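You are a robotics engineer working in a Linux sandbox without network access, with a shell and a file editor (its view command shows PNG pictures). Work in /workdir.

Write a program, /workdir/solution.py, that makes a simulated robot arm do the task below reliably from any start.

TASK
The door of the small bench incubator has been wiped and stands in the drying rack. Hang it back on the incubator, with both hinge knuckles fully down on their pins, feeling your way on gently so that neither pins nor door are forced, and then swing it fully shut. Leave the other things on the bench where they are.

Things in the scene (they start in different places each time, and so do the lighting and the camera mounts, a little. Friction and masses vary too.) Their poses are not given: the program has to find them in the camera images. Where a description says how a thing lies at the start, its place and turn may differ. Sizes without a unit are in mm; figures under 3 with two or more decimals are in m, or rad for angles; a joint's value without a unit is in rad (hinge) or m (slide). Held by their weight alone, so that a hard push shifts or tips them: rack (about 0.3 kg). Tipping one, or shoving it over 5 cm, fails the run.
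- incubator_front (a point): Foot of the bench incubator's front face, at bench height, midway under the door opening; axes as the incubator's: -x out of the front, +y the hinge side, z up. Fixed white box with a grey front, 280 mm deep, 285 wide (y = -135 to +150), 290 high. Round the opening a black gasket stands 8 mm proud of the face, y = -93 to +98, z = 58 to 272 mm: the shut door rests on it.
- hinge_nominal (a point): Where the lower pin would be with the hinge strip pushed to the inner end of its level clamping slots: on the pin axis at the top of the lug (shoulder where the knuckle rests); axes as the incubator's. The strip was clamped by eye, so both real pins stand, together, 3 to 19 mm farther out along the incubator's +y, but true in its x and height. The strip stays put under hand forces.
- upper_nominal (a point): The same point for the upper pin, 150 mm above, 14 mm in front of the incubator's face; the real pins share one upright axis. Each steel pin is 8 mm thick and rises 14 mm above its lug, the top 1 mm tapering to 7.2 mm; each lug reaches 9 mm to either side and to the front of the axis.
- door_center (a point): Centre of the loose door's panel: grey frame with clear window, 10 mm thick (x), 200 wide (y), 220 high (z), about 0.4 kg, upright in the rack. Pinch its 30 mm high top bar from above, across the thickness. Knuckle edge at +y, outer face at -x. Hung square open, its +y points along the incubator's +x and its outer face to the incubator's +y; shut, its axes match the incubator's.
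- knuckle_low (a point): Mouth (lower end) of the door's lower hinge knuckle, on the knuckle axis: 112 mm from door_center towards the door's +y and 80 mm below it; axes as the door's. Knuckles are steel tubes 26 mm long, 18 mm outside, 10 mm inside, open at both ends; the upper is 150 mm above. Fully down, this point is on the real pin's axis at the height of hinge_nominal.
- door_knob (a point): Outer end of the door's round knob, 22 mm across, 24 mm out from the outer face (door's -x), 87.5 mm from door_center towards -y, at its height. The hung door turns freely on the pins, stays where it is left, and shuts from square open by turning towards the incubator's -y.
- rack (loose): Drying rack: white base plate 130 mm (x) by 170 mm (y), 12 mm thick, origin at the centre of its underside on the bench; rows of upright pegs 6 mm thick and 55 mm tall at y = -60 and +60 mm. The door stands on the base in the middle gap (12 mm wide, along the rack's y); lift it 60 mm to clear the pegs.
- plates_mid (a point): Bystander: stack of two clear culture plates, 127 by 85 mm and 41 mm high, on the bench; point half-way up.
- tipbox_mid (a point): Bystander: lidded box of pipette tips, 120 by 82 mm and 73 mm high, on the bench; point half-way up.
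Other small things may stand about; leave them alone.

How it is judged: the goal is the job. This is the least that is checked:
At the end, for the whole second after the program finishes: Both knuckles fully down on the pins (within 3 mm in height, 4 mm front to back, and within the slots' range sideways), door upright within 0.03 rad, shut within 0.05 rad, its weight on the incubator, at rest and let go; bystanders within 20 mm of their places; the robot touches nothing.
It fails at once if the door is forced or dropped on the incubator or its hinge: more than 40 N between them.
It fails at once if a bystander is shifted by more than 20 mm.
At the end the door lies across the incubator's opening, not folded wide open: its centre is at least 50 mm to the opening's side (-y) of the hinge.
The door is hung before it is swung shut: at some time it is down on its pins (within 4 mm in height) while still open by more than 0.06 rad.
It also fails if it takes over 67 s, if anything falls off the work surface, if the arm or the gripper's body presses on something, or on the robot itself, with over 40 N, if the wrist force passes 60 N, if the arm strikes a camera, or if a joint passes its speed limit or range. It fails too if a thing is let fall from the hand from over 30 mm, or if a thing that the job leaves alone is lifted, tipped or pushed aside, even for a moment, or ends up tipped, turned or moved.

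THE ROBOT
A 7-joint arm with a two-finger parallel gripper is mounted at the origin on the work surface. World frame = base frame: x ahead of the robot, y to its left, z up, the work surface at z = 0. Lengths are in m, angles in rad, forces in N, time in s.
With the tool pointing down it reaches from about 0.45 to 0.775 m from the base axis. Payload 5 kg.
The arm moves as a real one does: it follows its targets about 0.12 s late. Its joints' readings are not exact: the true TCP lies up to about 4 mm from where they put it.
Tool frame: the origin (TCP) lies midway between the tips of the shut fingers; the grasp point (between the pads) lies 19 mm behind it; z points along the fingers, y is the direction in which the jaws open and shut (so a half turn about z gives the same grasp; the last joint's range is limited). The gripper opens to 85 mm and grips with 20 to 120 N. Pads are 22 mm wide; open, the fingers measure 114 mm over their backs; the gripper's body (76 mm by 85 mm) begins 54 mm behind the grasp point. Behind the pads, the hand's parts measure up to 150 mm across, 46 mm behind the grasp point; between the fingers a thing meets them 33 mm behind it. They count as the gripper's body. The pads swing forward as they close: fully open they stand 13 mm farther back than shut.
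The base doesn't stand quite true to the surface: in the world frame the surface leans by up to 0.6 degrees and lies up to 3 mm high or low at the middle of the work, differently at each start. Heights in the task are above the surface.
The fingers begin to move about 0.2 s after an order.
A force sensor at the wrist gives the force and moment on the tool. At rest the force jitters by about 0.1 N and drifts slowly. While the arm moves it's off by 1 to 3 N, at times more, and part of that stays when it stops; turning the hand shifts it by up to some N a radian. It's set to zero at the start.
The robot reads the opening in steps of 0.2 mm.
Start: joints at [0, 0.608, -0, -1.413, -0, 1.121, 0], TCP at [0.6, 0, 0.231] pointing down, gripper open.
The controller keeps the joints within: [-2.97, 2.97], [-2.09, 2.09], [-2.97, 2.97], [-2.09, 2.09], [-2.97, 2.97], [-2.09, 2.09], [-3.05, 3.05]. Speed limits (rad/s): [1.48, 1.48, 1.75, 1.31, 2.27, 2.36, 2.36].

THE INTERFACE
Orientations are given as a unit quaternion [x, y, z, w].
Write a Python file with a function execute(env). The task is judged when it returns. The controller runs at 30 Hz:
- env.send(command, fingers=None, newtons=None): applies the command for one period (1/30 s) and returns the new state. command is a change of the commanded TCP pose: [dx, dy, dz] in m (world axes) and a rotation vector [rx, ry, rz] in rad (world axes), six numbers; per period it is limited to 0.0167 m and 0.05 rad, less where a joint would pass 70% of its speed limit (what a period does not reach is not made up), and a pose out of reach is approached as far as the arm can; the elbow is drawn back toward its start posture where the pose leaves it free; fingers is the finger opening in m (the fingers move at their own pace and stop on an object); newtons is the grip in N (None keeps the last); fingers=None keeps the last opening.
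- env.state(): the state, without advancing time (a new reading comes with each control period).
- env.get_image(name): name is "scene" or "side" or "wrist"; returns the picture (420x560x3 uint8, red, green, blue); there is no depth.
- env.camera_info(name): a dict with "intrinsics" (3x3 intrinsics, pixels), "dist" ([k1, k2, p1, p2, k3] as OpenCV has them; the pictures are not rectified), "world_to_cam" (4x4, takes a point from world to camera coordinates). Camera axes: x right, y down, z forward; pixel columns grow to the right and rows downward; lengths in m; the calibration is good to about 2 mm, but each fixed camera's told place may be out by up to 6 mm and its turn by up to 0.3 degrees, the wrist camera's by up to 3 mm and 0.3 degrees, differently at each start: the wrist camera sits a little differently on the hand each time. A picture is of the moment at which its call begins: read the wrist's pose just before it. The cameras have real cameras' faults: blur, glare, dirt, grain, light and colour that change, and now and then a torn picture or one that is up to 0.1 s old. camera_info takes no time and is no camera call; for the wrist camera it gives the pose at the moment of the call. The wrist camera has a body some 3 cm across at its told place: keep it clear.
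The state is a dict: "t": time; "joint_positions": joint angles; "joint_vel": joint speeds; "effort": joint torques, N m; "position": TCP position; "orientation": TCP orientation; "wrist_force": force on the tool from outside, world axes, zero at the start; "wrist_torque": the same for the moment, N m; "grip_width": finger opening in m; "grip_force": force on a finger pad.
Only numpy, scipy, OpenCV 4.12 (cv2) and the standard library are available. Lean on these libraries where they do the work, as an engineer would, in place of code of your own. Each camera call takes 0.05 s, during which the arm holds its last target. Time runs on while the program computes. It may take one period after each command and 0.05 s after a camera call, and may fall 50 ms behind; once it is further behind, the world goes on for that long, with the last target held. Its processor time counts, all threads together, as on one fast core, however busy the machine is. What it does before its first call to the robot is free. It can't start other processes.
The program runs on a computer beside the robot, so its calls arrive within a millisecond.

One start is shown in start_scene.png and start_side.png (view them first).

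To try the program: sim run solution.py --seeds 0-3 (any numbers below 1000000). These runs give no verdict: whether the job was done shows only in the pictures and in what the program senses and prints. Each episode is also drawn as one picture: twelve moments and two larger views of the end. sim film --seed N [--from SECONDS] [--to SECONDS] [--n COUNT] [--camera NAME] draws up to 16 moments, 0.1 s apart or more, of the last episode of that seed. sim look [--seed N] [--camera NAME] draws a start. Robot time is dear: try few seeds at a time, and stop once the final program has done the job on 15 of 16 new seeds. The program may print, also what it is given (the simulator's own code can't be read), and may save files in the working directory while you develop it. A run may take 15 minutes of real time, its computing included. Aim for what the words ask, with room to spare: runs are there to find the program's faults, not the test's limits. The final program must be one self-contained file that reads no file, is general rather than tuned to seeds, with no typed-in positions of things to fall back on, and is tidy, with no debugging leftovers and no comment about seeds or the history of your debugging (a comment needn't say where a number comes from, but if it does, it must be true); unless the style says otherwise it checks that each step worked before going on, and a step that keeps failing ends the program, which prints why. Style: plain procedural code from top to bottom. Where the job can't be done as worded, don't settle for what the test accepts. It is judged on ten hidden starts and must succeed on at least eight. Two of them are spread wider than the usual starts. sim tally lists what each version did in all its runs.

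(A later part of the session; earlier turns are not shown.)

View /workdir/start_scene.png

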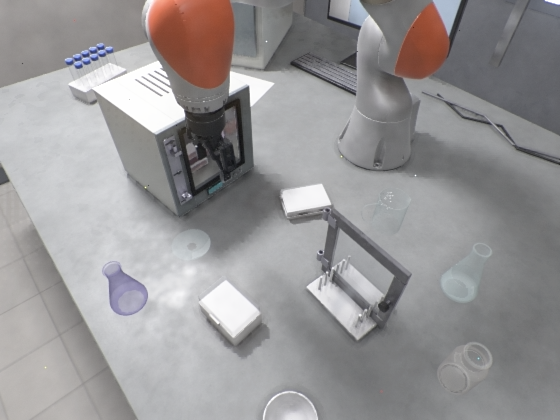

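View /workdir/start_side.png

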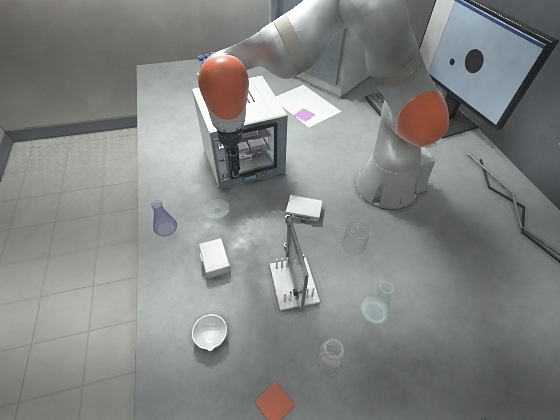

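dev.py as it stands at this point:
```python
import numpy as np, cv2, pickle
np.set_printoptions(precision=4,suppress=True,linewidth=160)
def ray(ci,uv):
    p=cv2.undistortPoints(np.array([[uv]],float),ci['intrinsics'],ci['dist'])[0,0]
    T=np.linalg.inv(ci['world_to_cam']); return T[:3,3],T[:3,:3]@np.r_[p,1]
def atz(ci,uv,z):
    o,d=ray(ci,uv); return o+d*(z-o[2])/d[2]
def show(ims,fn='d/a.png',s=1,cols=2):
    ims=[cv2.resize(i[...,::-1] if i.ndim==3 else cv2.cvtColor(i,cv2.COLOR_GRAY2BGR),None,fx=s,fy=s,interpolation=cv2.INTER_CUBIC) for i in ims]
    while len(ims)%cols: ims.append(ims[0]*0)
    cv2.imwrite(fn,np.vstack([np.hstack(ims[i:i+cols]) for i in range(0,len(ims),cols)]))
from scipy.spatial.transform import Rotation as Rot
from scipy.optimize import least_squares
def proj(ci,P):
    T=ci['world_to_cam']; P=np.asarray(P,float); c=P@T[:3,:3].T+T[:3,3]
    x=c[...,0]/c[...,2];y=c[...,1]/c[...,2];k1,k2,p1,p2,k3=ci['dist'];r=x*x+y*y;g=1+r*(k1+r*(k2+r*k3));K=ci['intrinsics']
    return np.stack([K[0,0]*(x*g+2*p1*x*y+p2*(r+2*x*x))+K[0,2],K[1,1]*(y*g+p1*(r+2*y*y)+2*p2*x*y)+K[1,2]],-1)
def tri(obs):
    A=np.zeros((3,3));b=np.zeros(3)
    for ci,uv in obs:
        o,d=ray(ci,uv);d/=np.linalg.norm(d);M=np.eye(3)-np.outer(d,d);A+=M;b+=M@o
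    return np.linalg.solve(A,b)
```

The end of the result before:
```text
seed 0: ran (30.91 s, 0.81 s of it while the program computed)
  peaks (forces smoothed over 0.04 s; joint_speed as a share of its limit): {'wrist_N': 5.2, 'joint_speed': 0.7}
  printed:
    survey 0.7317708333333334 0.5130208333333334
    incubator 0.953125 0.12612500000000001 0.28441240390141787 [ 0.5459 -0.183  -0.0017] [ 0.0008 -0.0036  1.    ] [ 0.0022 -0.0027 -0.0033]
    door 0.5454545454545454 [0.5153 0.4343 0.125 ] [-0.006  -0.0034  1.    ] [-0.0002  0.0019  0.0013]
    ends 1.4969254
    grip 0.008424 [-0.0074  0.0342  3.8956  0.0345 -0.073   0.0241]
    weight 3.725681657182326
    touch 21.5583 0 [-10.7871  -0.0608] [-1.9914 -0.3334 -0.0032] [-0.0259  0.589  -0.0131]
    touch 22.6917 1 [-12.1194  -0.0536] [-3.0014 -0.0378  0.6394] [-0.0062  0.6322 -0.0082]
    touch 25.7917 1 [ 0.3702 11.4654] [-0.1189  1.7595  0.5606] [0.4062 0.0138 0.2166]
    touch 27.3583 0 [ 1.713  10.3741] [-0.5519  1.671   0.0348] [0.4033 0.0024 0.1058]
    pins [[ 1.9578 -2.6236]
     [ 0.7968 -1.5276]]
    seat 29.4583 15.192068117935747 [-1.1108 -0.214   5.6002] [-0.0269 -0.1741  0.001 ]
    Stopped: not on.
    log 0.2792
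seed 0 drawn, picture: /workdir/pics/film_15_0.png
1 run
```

```bash
cd /workdir; cat > t6.py <<'E'
from dev import *
import sys
log,imgs=pickle.load(open(f'd/run_{sys.argv[1]}.pkl','rb'))
a,b=float(sys.argv[2]),float(sys.argv[3]);st=int(sys.argv[4]) if len(sys.argv)>4 else 1
p0=None;cum=np.zeros(3)
np.set_printoptions(precision=2)
for i,(c,s) in enumerate(log):
    if a<s['t']<b:
        if p0 is None: p0=s['position'];R=Rot.from_quat(s['orientation']).as_matrix();f0=s['wrist_force'];m0=s['wrist_torque']
        else: cum+=c[:3]
        if i%st==0: print(f"{s['t']:.2f}",cum@R*1e3,(s['position']-p0)@R*1e3,(s['wrist_force']-f0)@R,(s['wrist_torque']-m0)@R, round(s['grip_width']*1e3,1))
E
python3 t6.py 0.2792 20.0 23.2;  python3 t6.py 0.2792 24.3 27.6; python3 t6.py 0.2792 28.6 30
python3 -c "
from dev import *
log,imgs=pickle.load(open('d/run_0.2792.pkl','rb'))
w=[i[1] for i in imgs if i[0]=='wrist']
show(w[::3],s=1.6)"
```

View /workdir/d/a.png

```text
20.02 [0. 0. 0.] [0. 0. 0.] [0. 0. 0.] [0. 0. 0.] 8.4
20.06 [0.2  0.   0.01] [0.17 0.01 0.01] [ 0.04 -0.26  0.29] [ 0.02 -0.01  0.01] 8.4
20.09 [0.4  0.   0.01] [0.37 0.01 0.02] [ 0.03 -0.31  0.23] [ 0.01 -0.01  0.  ] 8.4
20.12 [0.6  0.   0.02] [0.55 0.01 0.02] [ 0.16 -0.04  0.07] [ 0.01 -0.   -0.  ] 8.4
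20.16 [0.8  0.   0.02] [0.75 0.01 0.03] [ 0.19 -0.23  0.1 ] [ 0.01 -0.01 -0.01] 8.4
20.19 [1.   0.   0.03] [0.95 0.01 0.04] [ 0.05 -0.16 -0.08] [ 0.   -0.02 -0.  ] 8.4
20.23 [1.2  0.   0.03] [1.15 0.   0.04] [0.01 0.28 0.25] [ 0.    0.01 -0.01] 8.4
20.26 [1.4  0.   0.04] [1.36 0.01 0.04] [-0.   -0.17  0.1 ] [ 0.   -0.01  0.01] 8.4
20.29 [1.6  0.   0.04] [1.55 0.01 0.05] [ 0.1  -0.07  0.2 ] [0.   0.01 0.  ] 8.4
20.32 [1.8  0.   0.05] [1.75 0.01 0.06] [-0.01 -0.23  0.38] [-0.01 -0.01 -0.  ] 8.4
20.36 [2.   0.   0.05] [1.95 0.01 0.05] [0.14 0.23 0.38] [-0.01  0.01  0.01] 8.4
20.39 [2.2  0.   0.06] [2.15 0.   0.06] [ 0.15 -0.1   0.04] [-0.01  0.01  0.01] 8.4
20.43 [2.4  0.   0.06] [2.35 0.   0.07] [ 0.21 -0.12  0.47] [0.02 0.01 0.02] 8.4
20.46 [2.6  0.   0.07] [2.55 0.   0.07] [ 0.1  -0.04  0.38] [-0.01 -0.02 -0.02] 8.4
20.49 [2.8  0.   0.07] [2.75 0.01 0.08] [0.22 0.19 0.46] [-0.    0.01  0.  ] 8.4
20.52 [3.   0.   0.08] [2.95 0.   0.08] [ 0.37 -0.18  0.22] [ 0.01  0.01 -0.  ] 8.4
20.56 [3.2  0.   0.09] [3.15 0.   0.09] [ 0.07 -0.27  0.42] [ 0.01 -0.01  0.  ] 8.4
20.59 [3.4  0.   0.09] [3.35 0.   0.09] [ 0.11 -0.66  0.45] [ 0.01 -0.01 -0.  ] 8.4
20.62 [3.6 0.  0.1] [3.55 0.01 0.1 ] [ 0.05 -0.27  0.58] [-0.02 -0.01  0.  ] 8.4
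20.66 [3.8 0.  0.1] [3.75 0.01 0.11] [ 0.17 -0.26  0.7 ] [ 0.01  0.   -0.  ] 8.4
20.69 [4.   0.   0.11] [3.95 0.01 0.11] [ 0.01 -0.55  0.38] [ 0.01 -0.01 -0.  ] 8.4
20.73 [4.2  0.   0.11] [4.15 0.01 0.11] [-0.04  0.13  0.76] [ 0.   -0.01  0.02] 8.4
20.76 [4.4  0.   0.12] [4.36 0.   0.12] [ 0.06 -0.1   0.68] [-0.02 -0.   -0.  ] 8.4
20.79 [4.6  0.   0.12] [4.54 0.01 0.12] [ 0.27 -0.06  0.34] [ 0.01 -0.   -0.01] 8.4
20.82 [4.8  0.   0.13] [4.75 0.01 0.13] [0.32 0.17 0.2 ] [ 0.   -0.01 -0.01] 8.4
20.86 [5.   0.   0.13] [4.95 0.01 0.13] [ 0.3  -0.21  0.09] [ 0.01 -0.01 -0.  ] 8.4
20.89 [5.2  0.   0.14] [5.14 0.01 0.14] [ 0.43 -0.15  0.36] [-0.   -0.    0.01] 8.4
20.93 [5.4  0.   0.14] [5.35 0.01 0.15] [0.2  0.25 0.71] [-0.02 -0.02  0.  ] 8.4
20.96 [5.6  0.   0.15] [5.55 0.01 0.15] [ 0.13 -0.15  0.3 ] [ 0.01 -0.01 -0.01] 8.4
20.99 [5.8  0.   0.15] [5.75 0.01 0.16] [0.26 0.07 0.31] [ 0.   -0.01 -0.  ] 8.4
21.02 [6.   0.   0.16] [5.95 0.01 0.16] [-0.11  0.2   0.31] [ 0. -0. -0.] 8.4
21.06 [6.2  0.   0.17] [6.15 0.01 0.17] [0.32 0.02 0.28] [0. 0. 0.] 8.4
21.09 [6.4  0.   0.17] [6.35 0.   0.17] [ 0.09 -0.36  0.33] [ 0.01 -0.01  0.  ] 8.4
21.12 [6.6  0.   0.18] [6.55 0.   0.17] [-0.06 -0.08  0.18] [-0.   -0.01 -0.  ] 8.4
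21.16 [6.8  0.   0.18] [6.75 0.01 0.18] [ 0.13 -0.17  0.28] [ 0.   -0.01  0.01] 8.4
21.19 [7.   0.   0.19] [6.95 0.   0.18] [ 0.11 -0.26  0.01] [0.03 0.   0.  ] 8.4
21.23 [7.2  0.   0.19] [7.15 0.01 0.2 ] [ 0.21 -0.58  0.22] [ 0.   -0.   -0.01] 8.4
21.26 [7.4 0.  0.2] [7.36 0.01 0.2 ] [ 0.11 -0.36  0.1 ] [-0.01 -0.01 -0.  ] 8.4
21.29 [7.6 0.  0.2] [7.54 0.01 0.21] [-0.38 -0.09  0.38] [-0.01 -0.02  0.01] 8.4
21.32 [7.8  0.   0.21] [7.75 0.01 0.21] [ 0.07 -0.1   0.41] [ 0.   -0.01  0.01] 8.4
21.36 [8.   0.   0.21] [7.95 0.01 0.21] [-0.1   0.06 -0.1 ] [ 0.   -0.03 -0.  ] 8.4
21.39 [8.2  0.   0.22] [8.13 0.01 0.23] [-0.46  0.18  0.06] [-0.01 -0.14  0.01] 8.4
21.43 [8.4  0.   0.22] [8.31 0.01 0.22] [-1.02 -0.15  0.04] [-0.01 -0.26 -0.01] 8.4
21.46 [8.6  0.   0.23] [8.49 0.01 0.23] [-1.3   0.15  0.25] [-0.   -0.38 -0.  ] 8.4
21.49 [8.8  0.   0.23] [8.64 0.   0.23] [-1.48  0.31  0.12] [-0.02 -0.49 -0.  ] 8.4
21.52 [9.   0.   0.24] [8.82 0.   0.23] [-2.06  0.28  0.01] [-0.02 -0.59  0.02] 8.4
21.56 [8.24 0.   0.22] [ 8.96 -0.    0.22] [-1.96  0.18  0.01] [-0.02 -0.69  0.  ] 8.4
21.59 [ 8.31  0.   -0.04] [9.   0.   0.22] [-1.64 -0.06  0.5 ] [-0.01 -0.67  0.01] 8.4
21.62 [ 8.49  0.   -0.71] [8.87 0.03 0.18] [-1.82 -0.11  0.98] [ 0.01 -0.53  0.  ] 8.4
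21.66 [ 8.75  0.   -1.66] [8.8  0.05 0.01] [-1.91  0.15  1.29] [-0.01 -0.3   0.  ] 8.4
21.69 [ 9.04  0.   -2.75] [ 8.82  0.05 -0.37] [-0.9   0.43  0.58] [0.   0.01 0.  ] 8.4
21.73 [ 9.34  0.   -3.84] [ 8.96  0.06 -0.99] [-0.67 -0.07  0.26] [ 0.   -0.02 -0.  ] 8.4
21.76 [ 9.6   0.   -4.79] [ 9.18  0.06 -1.78] [-1.11 -0.13 -0.06] [-0.01  0.02  0.02] 8.4
21.79 [ 9.78  0.   -5.46] [ 9.48  0.05 -2.67] [-0.83  0.14 -0.06] [0.   0.04 0.  ] 8.4
21.82 [ 9.85  0.   -5.71] [ 9.8   0.03 -3.56] [ 0.32 -1.15  0.38] [-0.01  0.08  0.02] 8.4
21.86 [ 9.85  0.   -5.71] [10.11  0.   -4.32] [ 1.1  -0.65 -0.72] [-0.01  0.11  0.  ] 8.4
21.89 [ 9.85  0.   -5.71] [10.37 -0.02 -4.87] [ 1.34 -0.09  0.05] [0.01 0.12 0.01] 8.4
21.93 [ 9.85  0.   -5.71] [10.5  -0.02 -5.22] [ 0.25 -0.14 -0.66] [-0.    0.11 -0.  ] 8.4
21.96 [ 9.85  0.   -5.71] [10.55 -0.03 -5.43] [-0.14 -0.2   0.18] [0.  0.1 0. ] 8.4
21.99 [ 9.85  0.   -5.71] [10.55 -0.02 -5.55] [ 0.33 -0.    0.15] [-0.01  0.11 -0.  ] 8.4
22.02 [ 9.85  0.   -5.71] [10.52 -0.01 -5.61] [0.02 0.07 0.33] [-0.    0.09  0.02] 8.4
22.06 [ 9.85  0.   -5.71] [10.5  -0.01 -5.65] [0.04 0.05 0.27] [0.   0.12 0.01] 8.4
22.09 [ 9.85  0.   -5.71] [10.51 -0.   -5.66] [0.11 0.04 0.23] [ 0.01  0.11 -0.01] 8.4
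22.12 [ 9.85  0.   -5.71] [10.47  0.   -5.67] [0.15 0.1  0.35] [-0.01  0.1   0.01] 8.4
22.16 [ 9.85  0.   -5.71] [10.46  0.01 -5.68] [-0.06  0.19  0.48] [-0.01  0.1   0.  ] 8.4
22.19 [ 9.85  0.   -5.71] [10.46  0.01 -5.69] [-0.1  -0.03  0.45] [0.   0.11 0.01] 8.4
22.23 [ 9.85  0.   -5.71] [10.44  0.   -5.69] [-0.01  0.1   0.55] [ 0.    0.11 -0.02] 8.4
22.26 [ 9.85  0.   -5.71] [10.45  0.   -5.69] [ 0.02 -0.03  0.52] [-0.    0.11  0.  ] 8.4
22.29 [10.05  0.   -5.71] [10.45  0.   -5.69] [0.12 0.03 0.59] [0.   0.12 0.01] 8.4
22.32 [10.25  0.   -5.7 ] [10.47  0.   -5.69] [-0.2   0.02  0.44] [-0.   0.1  0. ] 8.4
22.36 [10.45  0.   -5.7 ] [10.55  0.   -5.69] [-0.38  0.21  0.37] [-0.    0.09  0.  ] 8.4
22.39 [10.65  0.   -5.69] [10.69  0.01 -5.68] [-0.15  0.16  0.58] [-0.    0.1   0.01] 8.4
22.43 [10.85  0.   -5.69] [10.85  0.   -5.68] [-0.22 -0.17  0.27] [0.   0.1  0.03] 8.4
22.46 [11.05  0.   -5.68] [11.03  0.   -5.67] [-0.35  0.12  0.45] [-0.   0.1 -0. ] 8.4
22.49 [11.25  0.   -5.67] [11.21  0.   -5.67] [-0.    0.2   0.45] [0.01 0.1  0.  ] 8.4
22.52 [11.45  0.   -5.67] [11.42  0.   -5.67] [-0.15  0.01  0.48] [-0.   0.1  0. ] 8.4
22.56 [11.65  0.   -5.66] [11.61  0.01 -5.66] [ 0.2  -0.08  0.34] [-0.01  0.11  0.  ] 8.4
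22.59 [11.85  0.   -5.66] [11.8   0.01 -5.65] [0.05 0.17 0.01] [-0.01  0.11  0.  ] 8.4
22.62 [12.05  0.   -5.65] [11.99  0.01 -5.65] [-0.92  0.11  0.17] [-0.01 -0.18  0.  ] 8.4
22.66 [12.25  0.   -5.65] [12.1   0.   -5.66] [-2.99  0.13 -0.26] [-0.01 -0.53  0.01] 8.4
22.69 [11.52  0.   -5.67] [12.15 -0.   -5.68] [-4.03  0.15 -0.62] [-0.03 -0.77  0.02] 8.4
22.73 [11.35  0.   -5.5 ] [12.12 -0.01 -5.69] [-3.11  0.21 -0.34] [-0.02 -0.61  0.03] 8.4
22.76 [10.9   0.   -5.07] [11.97 -0.   -5.66] [-2.4   0.42 -0.51] [-0.03 -0.44  0.02] 8.4
22.79 [10.26  0.   -4.46] [11.95 -0.01 -5.52] [-0.71 -0.11  0.25] [-0.01 -0.17  0.02] 8.4
22.82 [ 9.54  0.   -3.75] [11.76 -0.02 -5.25] [-0.09 -0.18  0.42] [-0.01  0.11 -0.02] 8.4
22.86 [ 8.81  0.   -3.05] [11.43 -0.02 -4.84] [ 0.23 -0.72  0.43] [-0.01  0.14  0.01] 8.4
22.89 [ 8.18  0.   -2.44] [10.9  -0.02 -4.31] [-0.57 -0.44  0.16] [0.01 0.09 0.  ] 8.4
22.93 [ 7.73  0.   -2.01] [10.26 -0.01 -3.73] [-0.35  0.49 -0.52] [-0.01  0.09  0.01] 8.4
22.96 [ 7.56  0.   -1.84] [ 9.6   0.   -3.16] [-0.51  0.96  0.95] [0.01 0.07 0.01] 8.4
22.99 [ 7.56 -0.26 -1.84] [ 9.02  0.02 -2.67] [-0.79  1.13  0.88] [ 0.    0.02 -0.  ] 8.4
23.02 [ 7.56 -1.   -1.84] [ 8.58 -0.03 -2.33] [-0.62  1.04  0.69] [-0.04  0.01  0.01] 8.4
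23.06 [ 7.56 -2.12 -1.84] [ 8.32 -0.19 -2.12] [ 0.23  1.14 -0.  ] [-0.07  0.02  0.01] 8.4
23.09 [ 7.56 -3.57 -1.84] [ 8.18 -0.69 -2.01] [0.02 0.99 0.38] [-0.06  0.04  0.  ] 8.4
23.12 [ 7.56 -5.25 -1.84] [ 8.13 -1.47 -1.96] [-0.08  1.05 -0.28] [-0.06  0.01 -0.01] 8.4
23.16 [ 7.56 -7.08 -1.84] [ 8.12 -2.53 -1.94] [-0.33  1.32  0.26] [-0.05  0.03 -0.  ] 8.4
23.19 [ 7.56 -9.   -1.84] [ 8.13 -3.86 -1.91] [0.18 1.52 0.75] [-0.06  0.03  0.01] 8.4
24.32 [0. 0. 0.] [0. 0. 0.] [0. 0. 0.] [0. 0. 0.] 8.4
24.36 [ 0.    0.2  -0.01] [-0.    0.13  0.  ] [-0.06  0.28  0.41] [-0.01  0.01 -0.01] 8.4
24.39 [ 0.    0.4  -0.01] [-0.    0.29 -0.  ] [-0.09  0.25  0.35] [-0.02  0.02  0.01] 8.4
24.43 [ 0.    0.6  -0.02] [ 0.    0.47 -0.01] [ 0.15  0.01 -0.01] [-0.    0.   -0.01] 8.4
24.46 [ 0.    0.8  -0.02] [ 0.    0.66 -0.02] [0.32 0.4  0.26] [-0.03  0.    0.  ] 8.4
24.49 [ 0.    1.   -0.03] [ 0.    0.85 -0.02] [0.16 0.23 0.31] [-0.03 -0.01  0.01] 8.4
24.52 [ 0.    1.2  -0.03] [ 0.01  1.04 -0.03] [0.3  0.31 0.06] [-0.03 -0.   -0.02] 8.4
24.56 [ 0.    1.4  -0.04] [-0.    1.24 -0.03] [-0.16  0.29  0.  ] [-0.01 -0.01 -0.01] 8.4
24.59 [ 0.    1.6  -0.04] [ 0.    1.44 -0.04] [-0.26  0.02 -0.35] [-0.01 -0.   -0.01] 8.4
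24.62 [ 0.    1.8  -0.05] [-0.    1.64 -0.04] [-0.19 -0.07  0.02] [-0.01 -0.01  0.  ] 8.4
24.66 [ 0.    2.   -0.05] [-0.    1.84 -0.05] [-0.51  0.35  0.13] [-0.01 -0.01 -0.02] 8.4
24.69 [ 0.    2.2  -0.06] [-0.    2.04 -0.05] [-0.25  0.49  0.22] [-0.03 -0.01 -0.01] 8.4
24.73 [ 0.    2.4  -0.06] [-0.    2.23 -0.07] [-0.15  0.99  0.17] [-0.03  0.   -0.  ] 8.4
24.76 [ 0.    2.6  -0.07] [ 0.    2.44 -0.07] [-0.08  0.74  0.42] [-0.02 -0.   -0.01] 8.4
24.79 [ 0.    2.8  -0.07] [ 0.    2.64 -0.07] [0.22 0.61 0.19] [-0.02 -0.    0.  ] 8.4
24.82 [ 0.    3.   -0.08] [-0.01  2.83 -0.08] [-0.22  0.36  0.65] [-0.02 -0.01  0.  ] 8.4
24.86 [ 0.    3.2  -0.08] [-0.    3.04 -0.08] [-0.23 -0.11  0.33] [-0.03  0.01  0.  ] 8.4
24.89 [ 0.    3.4  -0.09] [-0.    3.24 -0.09] [-0.24  0.23  0.42] [-0.04 -0.01 -0.01] 8.4
24.93 [ 0.   3.6 -0.1] [ 0.    3.43 -0.1 ] [-0.14  0.41  0.37] [-0.02  0.02 -0.02] 8.4
24.96 [ 0.   3.8 -0.1] [ 0.01  3.64 -0.1 ] [-0.23  0.46  0.38] [-0.01  0.01  0.  ] 8.4
24.99 [ 0.    4.   -0.11] [ 0.    3.84 -0.11] [0.42 0.43 0.33] [-0.03  0.02 -0.01] 8.4
25.02 [ 0.    4.2  -0.11] [ 0.    4.03 -0.12] [ 0.11 -0.05  0.57] [-0.   -0.01  0.01] 8.4
25.06 [ 0.    4.4  -0.12] [-0.    4.24 -0.11] [ 0.06 -0.05  0.28] [-0.03  0.01  0.01] 8.4
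25.09 [ 0.    4.6  -0.12] [ 0.    4.43 -0.13] [-0.22  0.1   0.63] [-0.02 -0.01  0.  ] 8.4
25.12 [ 0.    4.8  -0.13] [ 0.    4.63 -0.13] [0.2  0.22 0.39] [-0.02  0.   -0.01] 8.4
25.16 [ 0.    5.   -0.13] [ 0.    4.83 -0.13] [0.41 0.11 0.19] [-0.01  0.   -0.01] 8.4
25.19 [ 0.    5.2  -0.14] [ 0.    5.04 -0.14] [0.15 0.07 0.44] [-0.02 -0.01 -0.01] 8.4
25.23 [ 0.    5.4  -0.14] [ 0.    5.23 -0.14] [ 0.3  -0.21  0.36] [-0.02 -0.    0.01] 8.4
25.26 [ 0.    5.6  -0.15] [ 0.01  5.44 -0.15] [0.34 0.02 0.35] [-0.02  0.    0.01] 8.4
25.29 [ 0.    5.8  -0.15] [-0.    5.64 -0.15] [ 0.12 -0.01  0.11] [-0.01 -0.02  0.  ] 8.4
25.32 [ 0.    6.   -0.16] [-0.    5.84 -0.16] [-0.03  0.41  0.15] [-0.02 -0.   -0.  ] 8.4
25.36 [ 0.    6.2  -0.16] [ 0.01  6.04 -0.16] [0.   0.3  0.28] [-0.01 -0.01  0.  ] 8.4
25.39 [ 0.    6.4  -0.17] [-0.    6.24 -0.17] [0.06 0.2  0.33] [-0.01 -0.   -0.  ] 8.4
25.43 [ 0.    6.6  -0.18] [ 0.    6.43 -0.18] [0.01 0.16 0.68] [-0.01  0.    0.02] 8.4
25.46 [ 0.    6.8  -0.18] [ 0.01  6.64 -0.18] [-0.12  0.41  0.42] [-0.    0.    0.01] 8.4
25.49 [ 0.    7.   -0.19] [-0.    6.84 -0.18] [-0.35 -0.3   0.25] [-0.01  0.   -0.01] 8.4
25.52 [ 0.    7.2  -0.19] [ 0.01  7.04 -0.19] [ 0.17 -0.17  0.46] [-0.02  0.02 -0.01] 8.4
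25.56 [ 0.   7.4 -0.2] [ 0.    7.24 -0.2 ] [-0.09  0.17  0.47] [-0.01  0.   -0.  ] 8.4
25.59 [ 0.   7.6 -0.2] [-0.    7.43 -0.2 ] [ 0.16 -0.24  0.17] [-0.    0.01 -0.01] 8.4
25.62 [ 0.    7.8  -0.21] [-0.    7.64 -0.21] [0.36 0.15 0.14] [-0.03 -0.01  0.  ] 8.4
25.66 [ 0.    8.   -0.21] [-0.    7.83 -0.22] [-0.21  0.2   0.39] [ 0. -0. -0.] 8.4
25.69 [ 0.    8.2  -0.22] [-0.    8.01 -0.22] [ 0.05 -0.31 -0.03] [ 0.17 -0.01 -0.09] 8.4
25.73 [ 0.    8.4  -0.22] [-0.    8.18 -0.24] [ 0.11 -0.83 -0.05] [ 0.27 -0.01 -0.15] 8.4
25.76 [ 0.    8.6  -0.23] [-0.02  8.34 -0.25] [-0.19 -1.64 -0.06] [ 0.39 -0.02 -0.21] 8.4
25.79 [ 0.    7.95 -0.21] [-0.02  8.49 -0.27] [ 0.04 -1.73  0.46] [ 0.45 -0.03 -0.26] 8.4
25.82 [ 0.    7.63 -0.2 ] [-0.02  8.55 -0.29] [ 0.24 -1.41  0.51] [ 0.45 -0.02 -0.26] 8.4
25.86 [ 0.    6.78 -0.18] [-0.02  8.43 -0.31] [-0.11 -0.42  0.29] [ 0.23 -0.03 -0.16] 8.4
25.89 [ 0.    5.59 -0.15] [-0.02  8.17 -0.33] [-0.27  0.8   0.34] [ 0.05 -0.02 -0.07] 8.4
25.93 [ 0.    4.22 -0.11] [-0.01  7.67 -0.36] [0.15 1.51 0.21] [-0.1   0.02  0.  ] 8.4
25.96 [ 0.    2.84 -0.08] [-0.    6.87 -0.27] [ 0.37  1.09 -0.29] [-0.03  0.    0.  ] 8.4
25.99 [ 0.    1.65 -0.04] [-0.01  5.81 -0.29] [ 0.26  1.61 -0.34] [ 0.01  0.   -0.  ] 8.4
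26.02 [ 0.    0.8  -0.02] [-0.01  4.63 -0.28] [0.42 0.63 0.1 ] [ 0.05 -0.01  0.01] 8.4
26.06 [ 0.    0.48 -0.01] [-0.02  3.48 -0.21] [ 0.73  0.1  -0.3 ] [ 0.1  -0.   -0.01] 8.4
26.09 [ 0.    0.48 -0.01] [-0.    2.52 -0.1 ] [ 0.63 -0.82 -0.1 ] [ 0.14  0.02 -0.  ] 8.4
26.12 [ 0.    0.48 -0.01] [-0.    1.84 -0.05] [ 0.42 -1.39  0.02] [0.15 0.02 0.01] 8.4
26.16 [ 0.    0.48 -0.01] [0.02 1.45 0.07] [ 0.67 -0.88  1.42] [0.13 0.02 0.01] 8.4
26.19 [ 0.    0.48 -0.01] [0.02 1.23 0.11] [0.27 0.41 0.91] [ 0.1   0.01 -0.  ] 8.4
26.23 [ 0.    0.48 -0.01] [0.01 1.1  0.11] [0.2  0.29 0.35] [0.1 0.  0. ] 8.4
26.26 [ 0.    0.48 -0.01] [0.01 1.03 0.08] [0.18 0.24 0.45] [0.09 0.03 0.01] 8.4
26.29 [ 0.    0.48 -0.01] [0.01 0.99 0.05] [0.03 0.32 0.73] [ 0.08  0.01 -0.  ] 8.4
26.32 [ 0.    0.48 -0.01] [0.01 0.97 0.03] [0.24 0.52 0.43] [0.09 0.02 0.01] 8.4
26.36 [ 0.    0.48 -0.01] [0.01 0.95 0.01] [0.31 0.37 0.44] [0.1 0.  0. ] 8.4
26.39 [ 0.    0.48 -0.01] [ 0.01  0.95 -0.01] [0.12 0.31 0.28] [ 0.07  0.01 -0.01] 8.4
26.43 [ 0.    0.48 -0.01] [ 0.01  0.95 -0.01] [0.32 0.42 0.7 ] [ 0.08  0.01 -0.01] 8.4
26.46 [ 0.    0.48 -0.01] [ 0.01  0.94 -0.02] [0.1  0.54 0.33] [ 0.08  0.01 -0.  ] 8.4
26.49 [ 0.    0.48 -0.01] [ 0.01  0.94 -0.03] [0.06 0.36 0.41] [ 0.07  0.01 -0.  ] 8.4
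26.52 [ 0.    0.48 -0.01] [ 0.01  0.94 -0.03] [0.01 0.52 0.43] [0.1 0.  0. ] 8.4
26.56 [ 0.    0.68 -0.02] [ 0.01  0.94 -0.03] [-0.22  0.38  0.54] [0.1 0.  0. ] 8.4
26.59 [ 0.    0.88 -0.02] [ 0.    0.95 -0.03] [0.38 0.5  0.34] [0.09 0.01 0.01] 8.4
26.62 [ 0.    1.08 -0.03] [ 0.01  1.06 -0.03] [0.29 0.41 0.39] [0.1  0.02 0.01] 8.4
26.66 [ 0.    1.28 -0.03] [-0.    1.2  -0.03] [-0.29  0.46  0.21] [ 0.09  0.03 -0.01] 8.4
26.69 [ 0.    1.48 -0.04] [-0.    1.36 -0.03] [-0.12  0.45  0.46] [ 0.09  0.02 -0.01] 8.4
26.73 [ 0.    1.68 -0.04] [ 0.    1.54 -0.04] [0.3  0.43 0.35] [ 0.08  0.02 -0.01] 8.4
26.76 [ 0.    1.88 -0.05] [ 0.    1.72 -0.04] [0.55 0.37 0.77] [ 0.09  0.02 -0.  ] 8.4
26.79 [ 0.    2.08 -0.06] [-0.    1.92 -0.06] [0.2  0.69 0.64] [ 0.1   0.01 -0.  ] 8.4
26.82 [ 0.    2.28 -0.06] [-0.01  2.11 -0.06] [0.46 0.66 0.5 ] [0.1  0.02 0.  ] 8.4
26.86 [ 0.    2.48 -0.07] [-0.    2.31 -0.07] [0.21 0.72 0.36] [0.09 0.02 0.02] 8.4
26.89 [ 0.    2.68 -0.07] [-0.    2.5  -0.07] [-0.14  0.36  0.53] [0.09 0.01 0.  ] 8.4
26.93 [ 0.    2.88 -0.08] [-0.    2.71 -0.07] [-0.09  0.55  0.42] [0.09 0.01 0.  ] 8.4
26.96 [ 0.    3.08 -0.08] [-0.    2.9  -0.08] [0.28 0.36 0.1 ] [ 0.1   0.02 -0.  ] 8.4
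26.99 [ 0.    3.28 -0.09] [-0.    3.1  -0.09] [0.22 0.59 0.47] [ 0.08 -0.01 -0.01] 8.4
27.02 [ 0.    3.48 -0.09] [ 0.    3.31 -0.09] [0.38 0.2  0.43] [ 0.11  0.01 -0.  ] 8.4
27.06 [ 0.    3.68 -0.1 ] [ 0.   3.5 -0.1] [0.07 0.05 0.45] [ 0.09  0.01 -0.  ] 8.4
27.09 [ 0.    3.88 -0.1 ] [-0.    3.7  -0.11] [ 0.1  -0.14  0.58] [0.11 0.02 0.  ] 8.4
27.12 [ 0.    4.08 -0.11] [ 0.    3.9  -0.12] [0.03 0.06 0.6 ] [ 0.11  0.   -0.  ] 8.4
27.16 [ 0.    4.28 -0.11] [-0.01  4.1  -0.11] [0.39 0.22 0.42] [ 0.11 -0.   -0.  ] 8.4
27.19 [ 0.    4.48 -0.12] [ 0.    4.3  -0.12] [0.09 0.27 0.06] [ 0.17 -0.   -0.02] 8.4
27.23 [ 0.    4.68 -0.12] [ 0.    4.48 -0.14] [-0.08 -0.17  0.38] [ 0.27  0.   -0.05] 8.4
27.26 [ 0.    4.88 -0.13] [-0.01  4.65 -0.15] [-0.19 -0.74  0.62] [ 0.35  0.01 -0.08] 8.4
27.29 [ 0.    5.08 -0.13] [-0.    4.83 -0.16] [-0.09 -0.9   0.7 ] [ 0.43  0.   -0.1 ] 8.4
27.32 [ 0.    5.28 -0.14] [-0.01  5.01 -0.17] [-0.4  -1.27  0.43] [ 0.48  0.   -0.11] 8.4
27.36 [ 0.    4.62 -0.12] [-0.01  5.17 -0.19] [-0.06 -0.68  0.65] [ 0.54  0.02 -0.15] 8.4
27.39 [ 0.02  4.62 -0.13] [-0.01  5.21 -0.21] [ 0.06 -0.9   0.83] [ 0.55  0.02 -0.14] 8.4
27.43 [ 0.07  4.62 -0.15] [-0.    5.15 -0.2 ] [-0.08 -0.9   0.41] [ 0.42 -0.   -0.11] 8.4
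27.46 [ 0.14  4.62 -0.18] [ 0.01  5.09 -0.19] [ 0.01 -0.73  0.31] [ 0.33 -0.   -0.07] 8.4
27.49 [ 0.21  4.62 -0.21] [ 0.03  5.06 -0.16] [-0.34 -0.62 -0.03] [ 0.24  0.   -0.04] 8.4
27.52 [ 0.29  4.63 -0.24] [ 0.08  5.1  -0.11] [-0.23 -0.35  0.39] [0.09 0.   0.  ] 8.4
27.56 [ 0.36  4.63 -0.27] [ 0.14  5.09 -0.13] [ 0.04 -0.07  0.55] [ 0.12 -0.01 -0.01] 8.4
27.59 [ 0.41  4.63 -0.29] [ 0.2   5.08 -0.18] [-0.46  0.28  0.13] [ 0.07 -0.01 -0.01] 8.4
28.62 [0. 0. 0.] [0. 0. 0.] [0. 0. 0.] [0. 0. 0.] 8.4
28.66 [0. 0. 0.] [0.01 0.03 0.02] [ 0.24 -0.15 -0.38] [ 0.01  0.01 -0.  ] 8.4
28.69 [0. 0. 0.] [0.01 0.05 0.02] [ 0.13 -0.01 -0.36] [-0.01 -0.01  0.  ] 8.4
28.73 [0. 0. 0.] [0.   0.06 0.02] [ 0.05  0.02 -0.41] [-0.    0.   -0.02] 8.4
28.76 [-0.   -0.    0.27] [-0.    0.07  0.03] [ 0.02 -0.04 -0.48] [0.   0.02 0.01] 8.4
28.79 [-0.   -0.    0.53] [0.   0.07 0.08] [ 0.08 -0.07 -0.57] [-0. -0. -0.] 8.4
28.82 [-0.01 -0.01  0.8 ] [0.   0.06 0.19] [ 0.38  0.27 -0.23] [-0.    0.   -0.01] 8.4
28.86 [-0.01 -0.01  1.07] [0.   0.06 0.37] [-0.03  0.06 -0.5 ] [-0.01  0.01  0.  ] 8.4
28.89 [-0.01 -0.01  1.33] [-0.01  0.06  0.58] [ 0.21 -0.02 -0.49] [-0.01  0.01  0.01] 8.4
28.93 [-0.01 -0.01  1.6 ] [-0.01  0.07  0.81] [ 0.15 -0.13 -0.49] [-0.01  0.02  0.  ] 8.4
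28.96 [-0.01 -0.01  1.87] [0.   0.07 1.06] [-0.18  0.02 -0.6 ] [-0.01  0.03  0.01] 8.4
28.99 [-0.02 -0.02  2.13] [0.   0.07 1.33] [ 0.19 -0.26 -0.62] [-0.    0.01 -0.01] 8.4
29.02 [-0.02 -0.02  2.4 ] [-0.01  0.07  1.59] [-0.44  0.01 -0.72] [ 0.01  0.01 -0.01] 8.4
29.06 [-0.02 -0.02  2.67] [-0.02  0.07  1.86] [-0.14  0.13 -0.76] [-0.01  0.    0.01] 8.4
29.09 [-0.02 -0.02  2.93] [-0.01  0.07  2.12] [ 0.19 -0.16 -0.38] [ 0.    0.03 -0.  ] 8.4
29.12 [-0.02 -0.02  3.2 ] [-0.01  0.06  2.39] [ 0.11 -0.34 -0.57] [-0.01  0.02  0.  ] 8.4
29.16 [-0.03 -0.03  3.47] [-0.03  0.06  2.65] [ 0.49 -0.54 -0.67] [-0.01  0.02 -0.  ] 8.4
29.19 [-0.03 -0.03  3.73] [-0.04  0.06  2.92] [ 0.62  0.17 -0.55] [-0.01  0.01  0.01] 8.4
29.23 [-0.03 -0.03  4.  ] [-0.03  0.06  3.19] [ 0.83  0.32 -0.24] [-0.01  0.01  0.02] 8.4
29.26 [-0.03 -0.03  4.27] [-0.03  0.06  3.45] [ 0.18  0.38 -0.4 ] [0.   0.01 0.01] 8.4
29.29 [-0.04 -0.03  4.53] [-0.03  0.05  3.72] [ 0.28  0.26 -0.76] [-0.01 -0.01  0.01] 8.4
29.32 [-0.04 -0.04  4.8 ] [-0.04  0.04  3.97] [ 0.18 -0.19 -2.09] [-0.01  0.07 -0.01] 8.4
29.36 [-0.04 -0.04  5.07] [-0.05  0.03  4.19] [-0.13  0.22 -3.15] [-0.02  0.12 -0.02] 8.4
29.39 [-0.04 -0.04  5.33] [-0.06  0.    4.41] [-0.78  0.51 -4.06] [-0.    0.15  0.02] 8.4
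29.43 [-0.04 -0.04  5.6 ] [-0.08 -0.03  4.61] [-0.91  0.24 -5.81] [-0.03  0.18 -0.  ] 8.4
29.46 [-0.04 -0.04  4.81] [-0.09 -0.06  4.79] [-1.51  0.63 -6.86] [-0.03  0.19  0.03] 8.4
```

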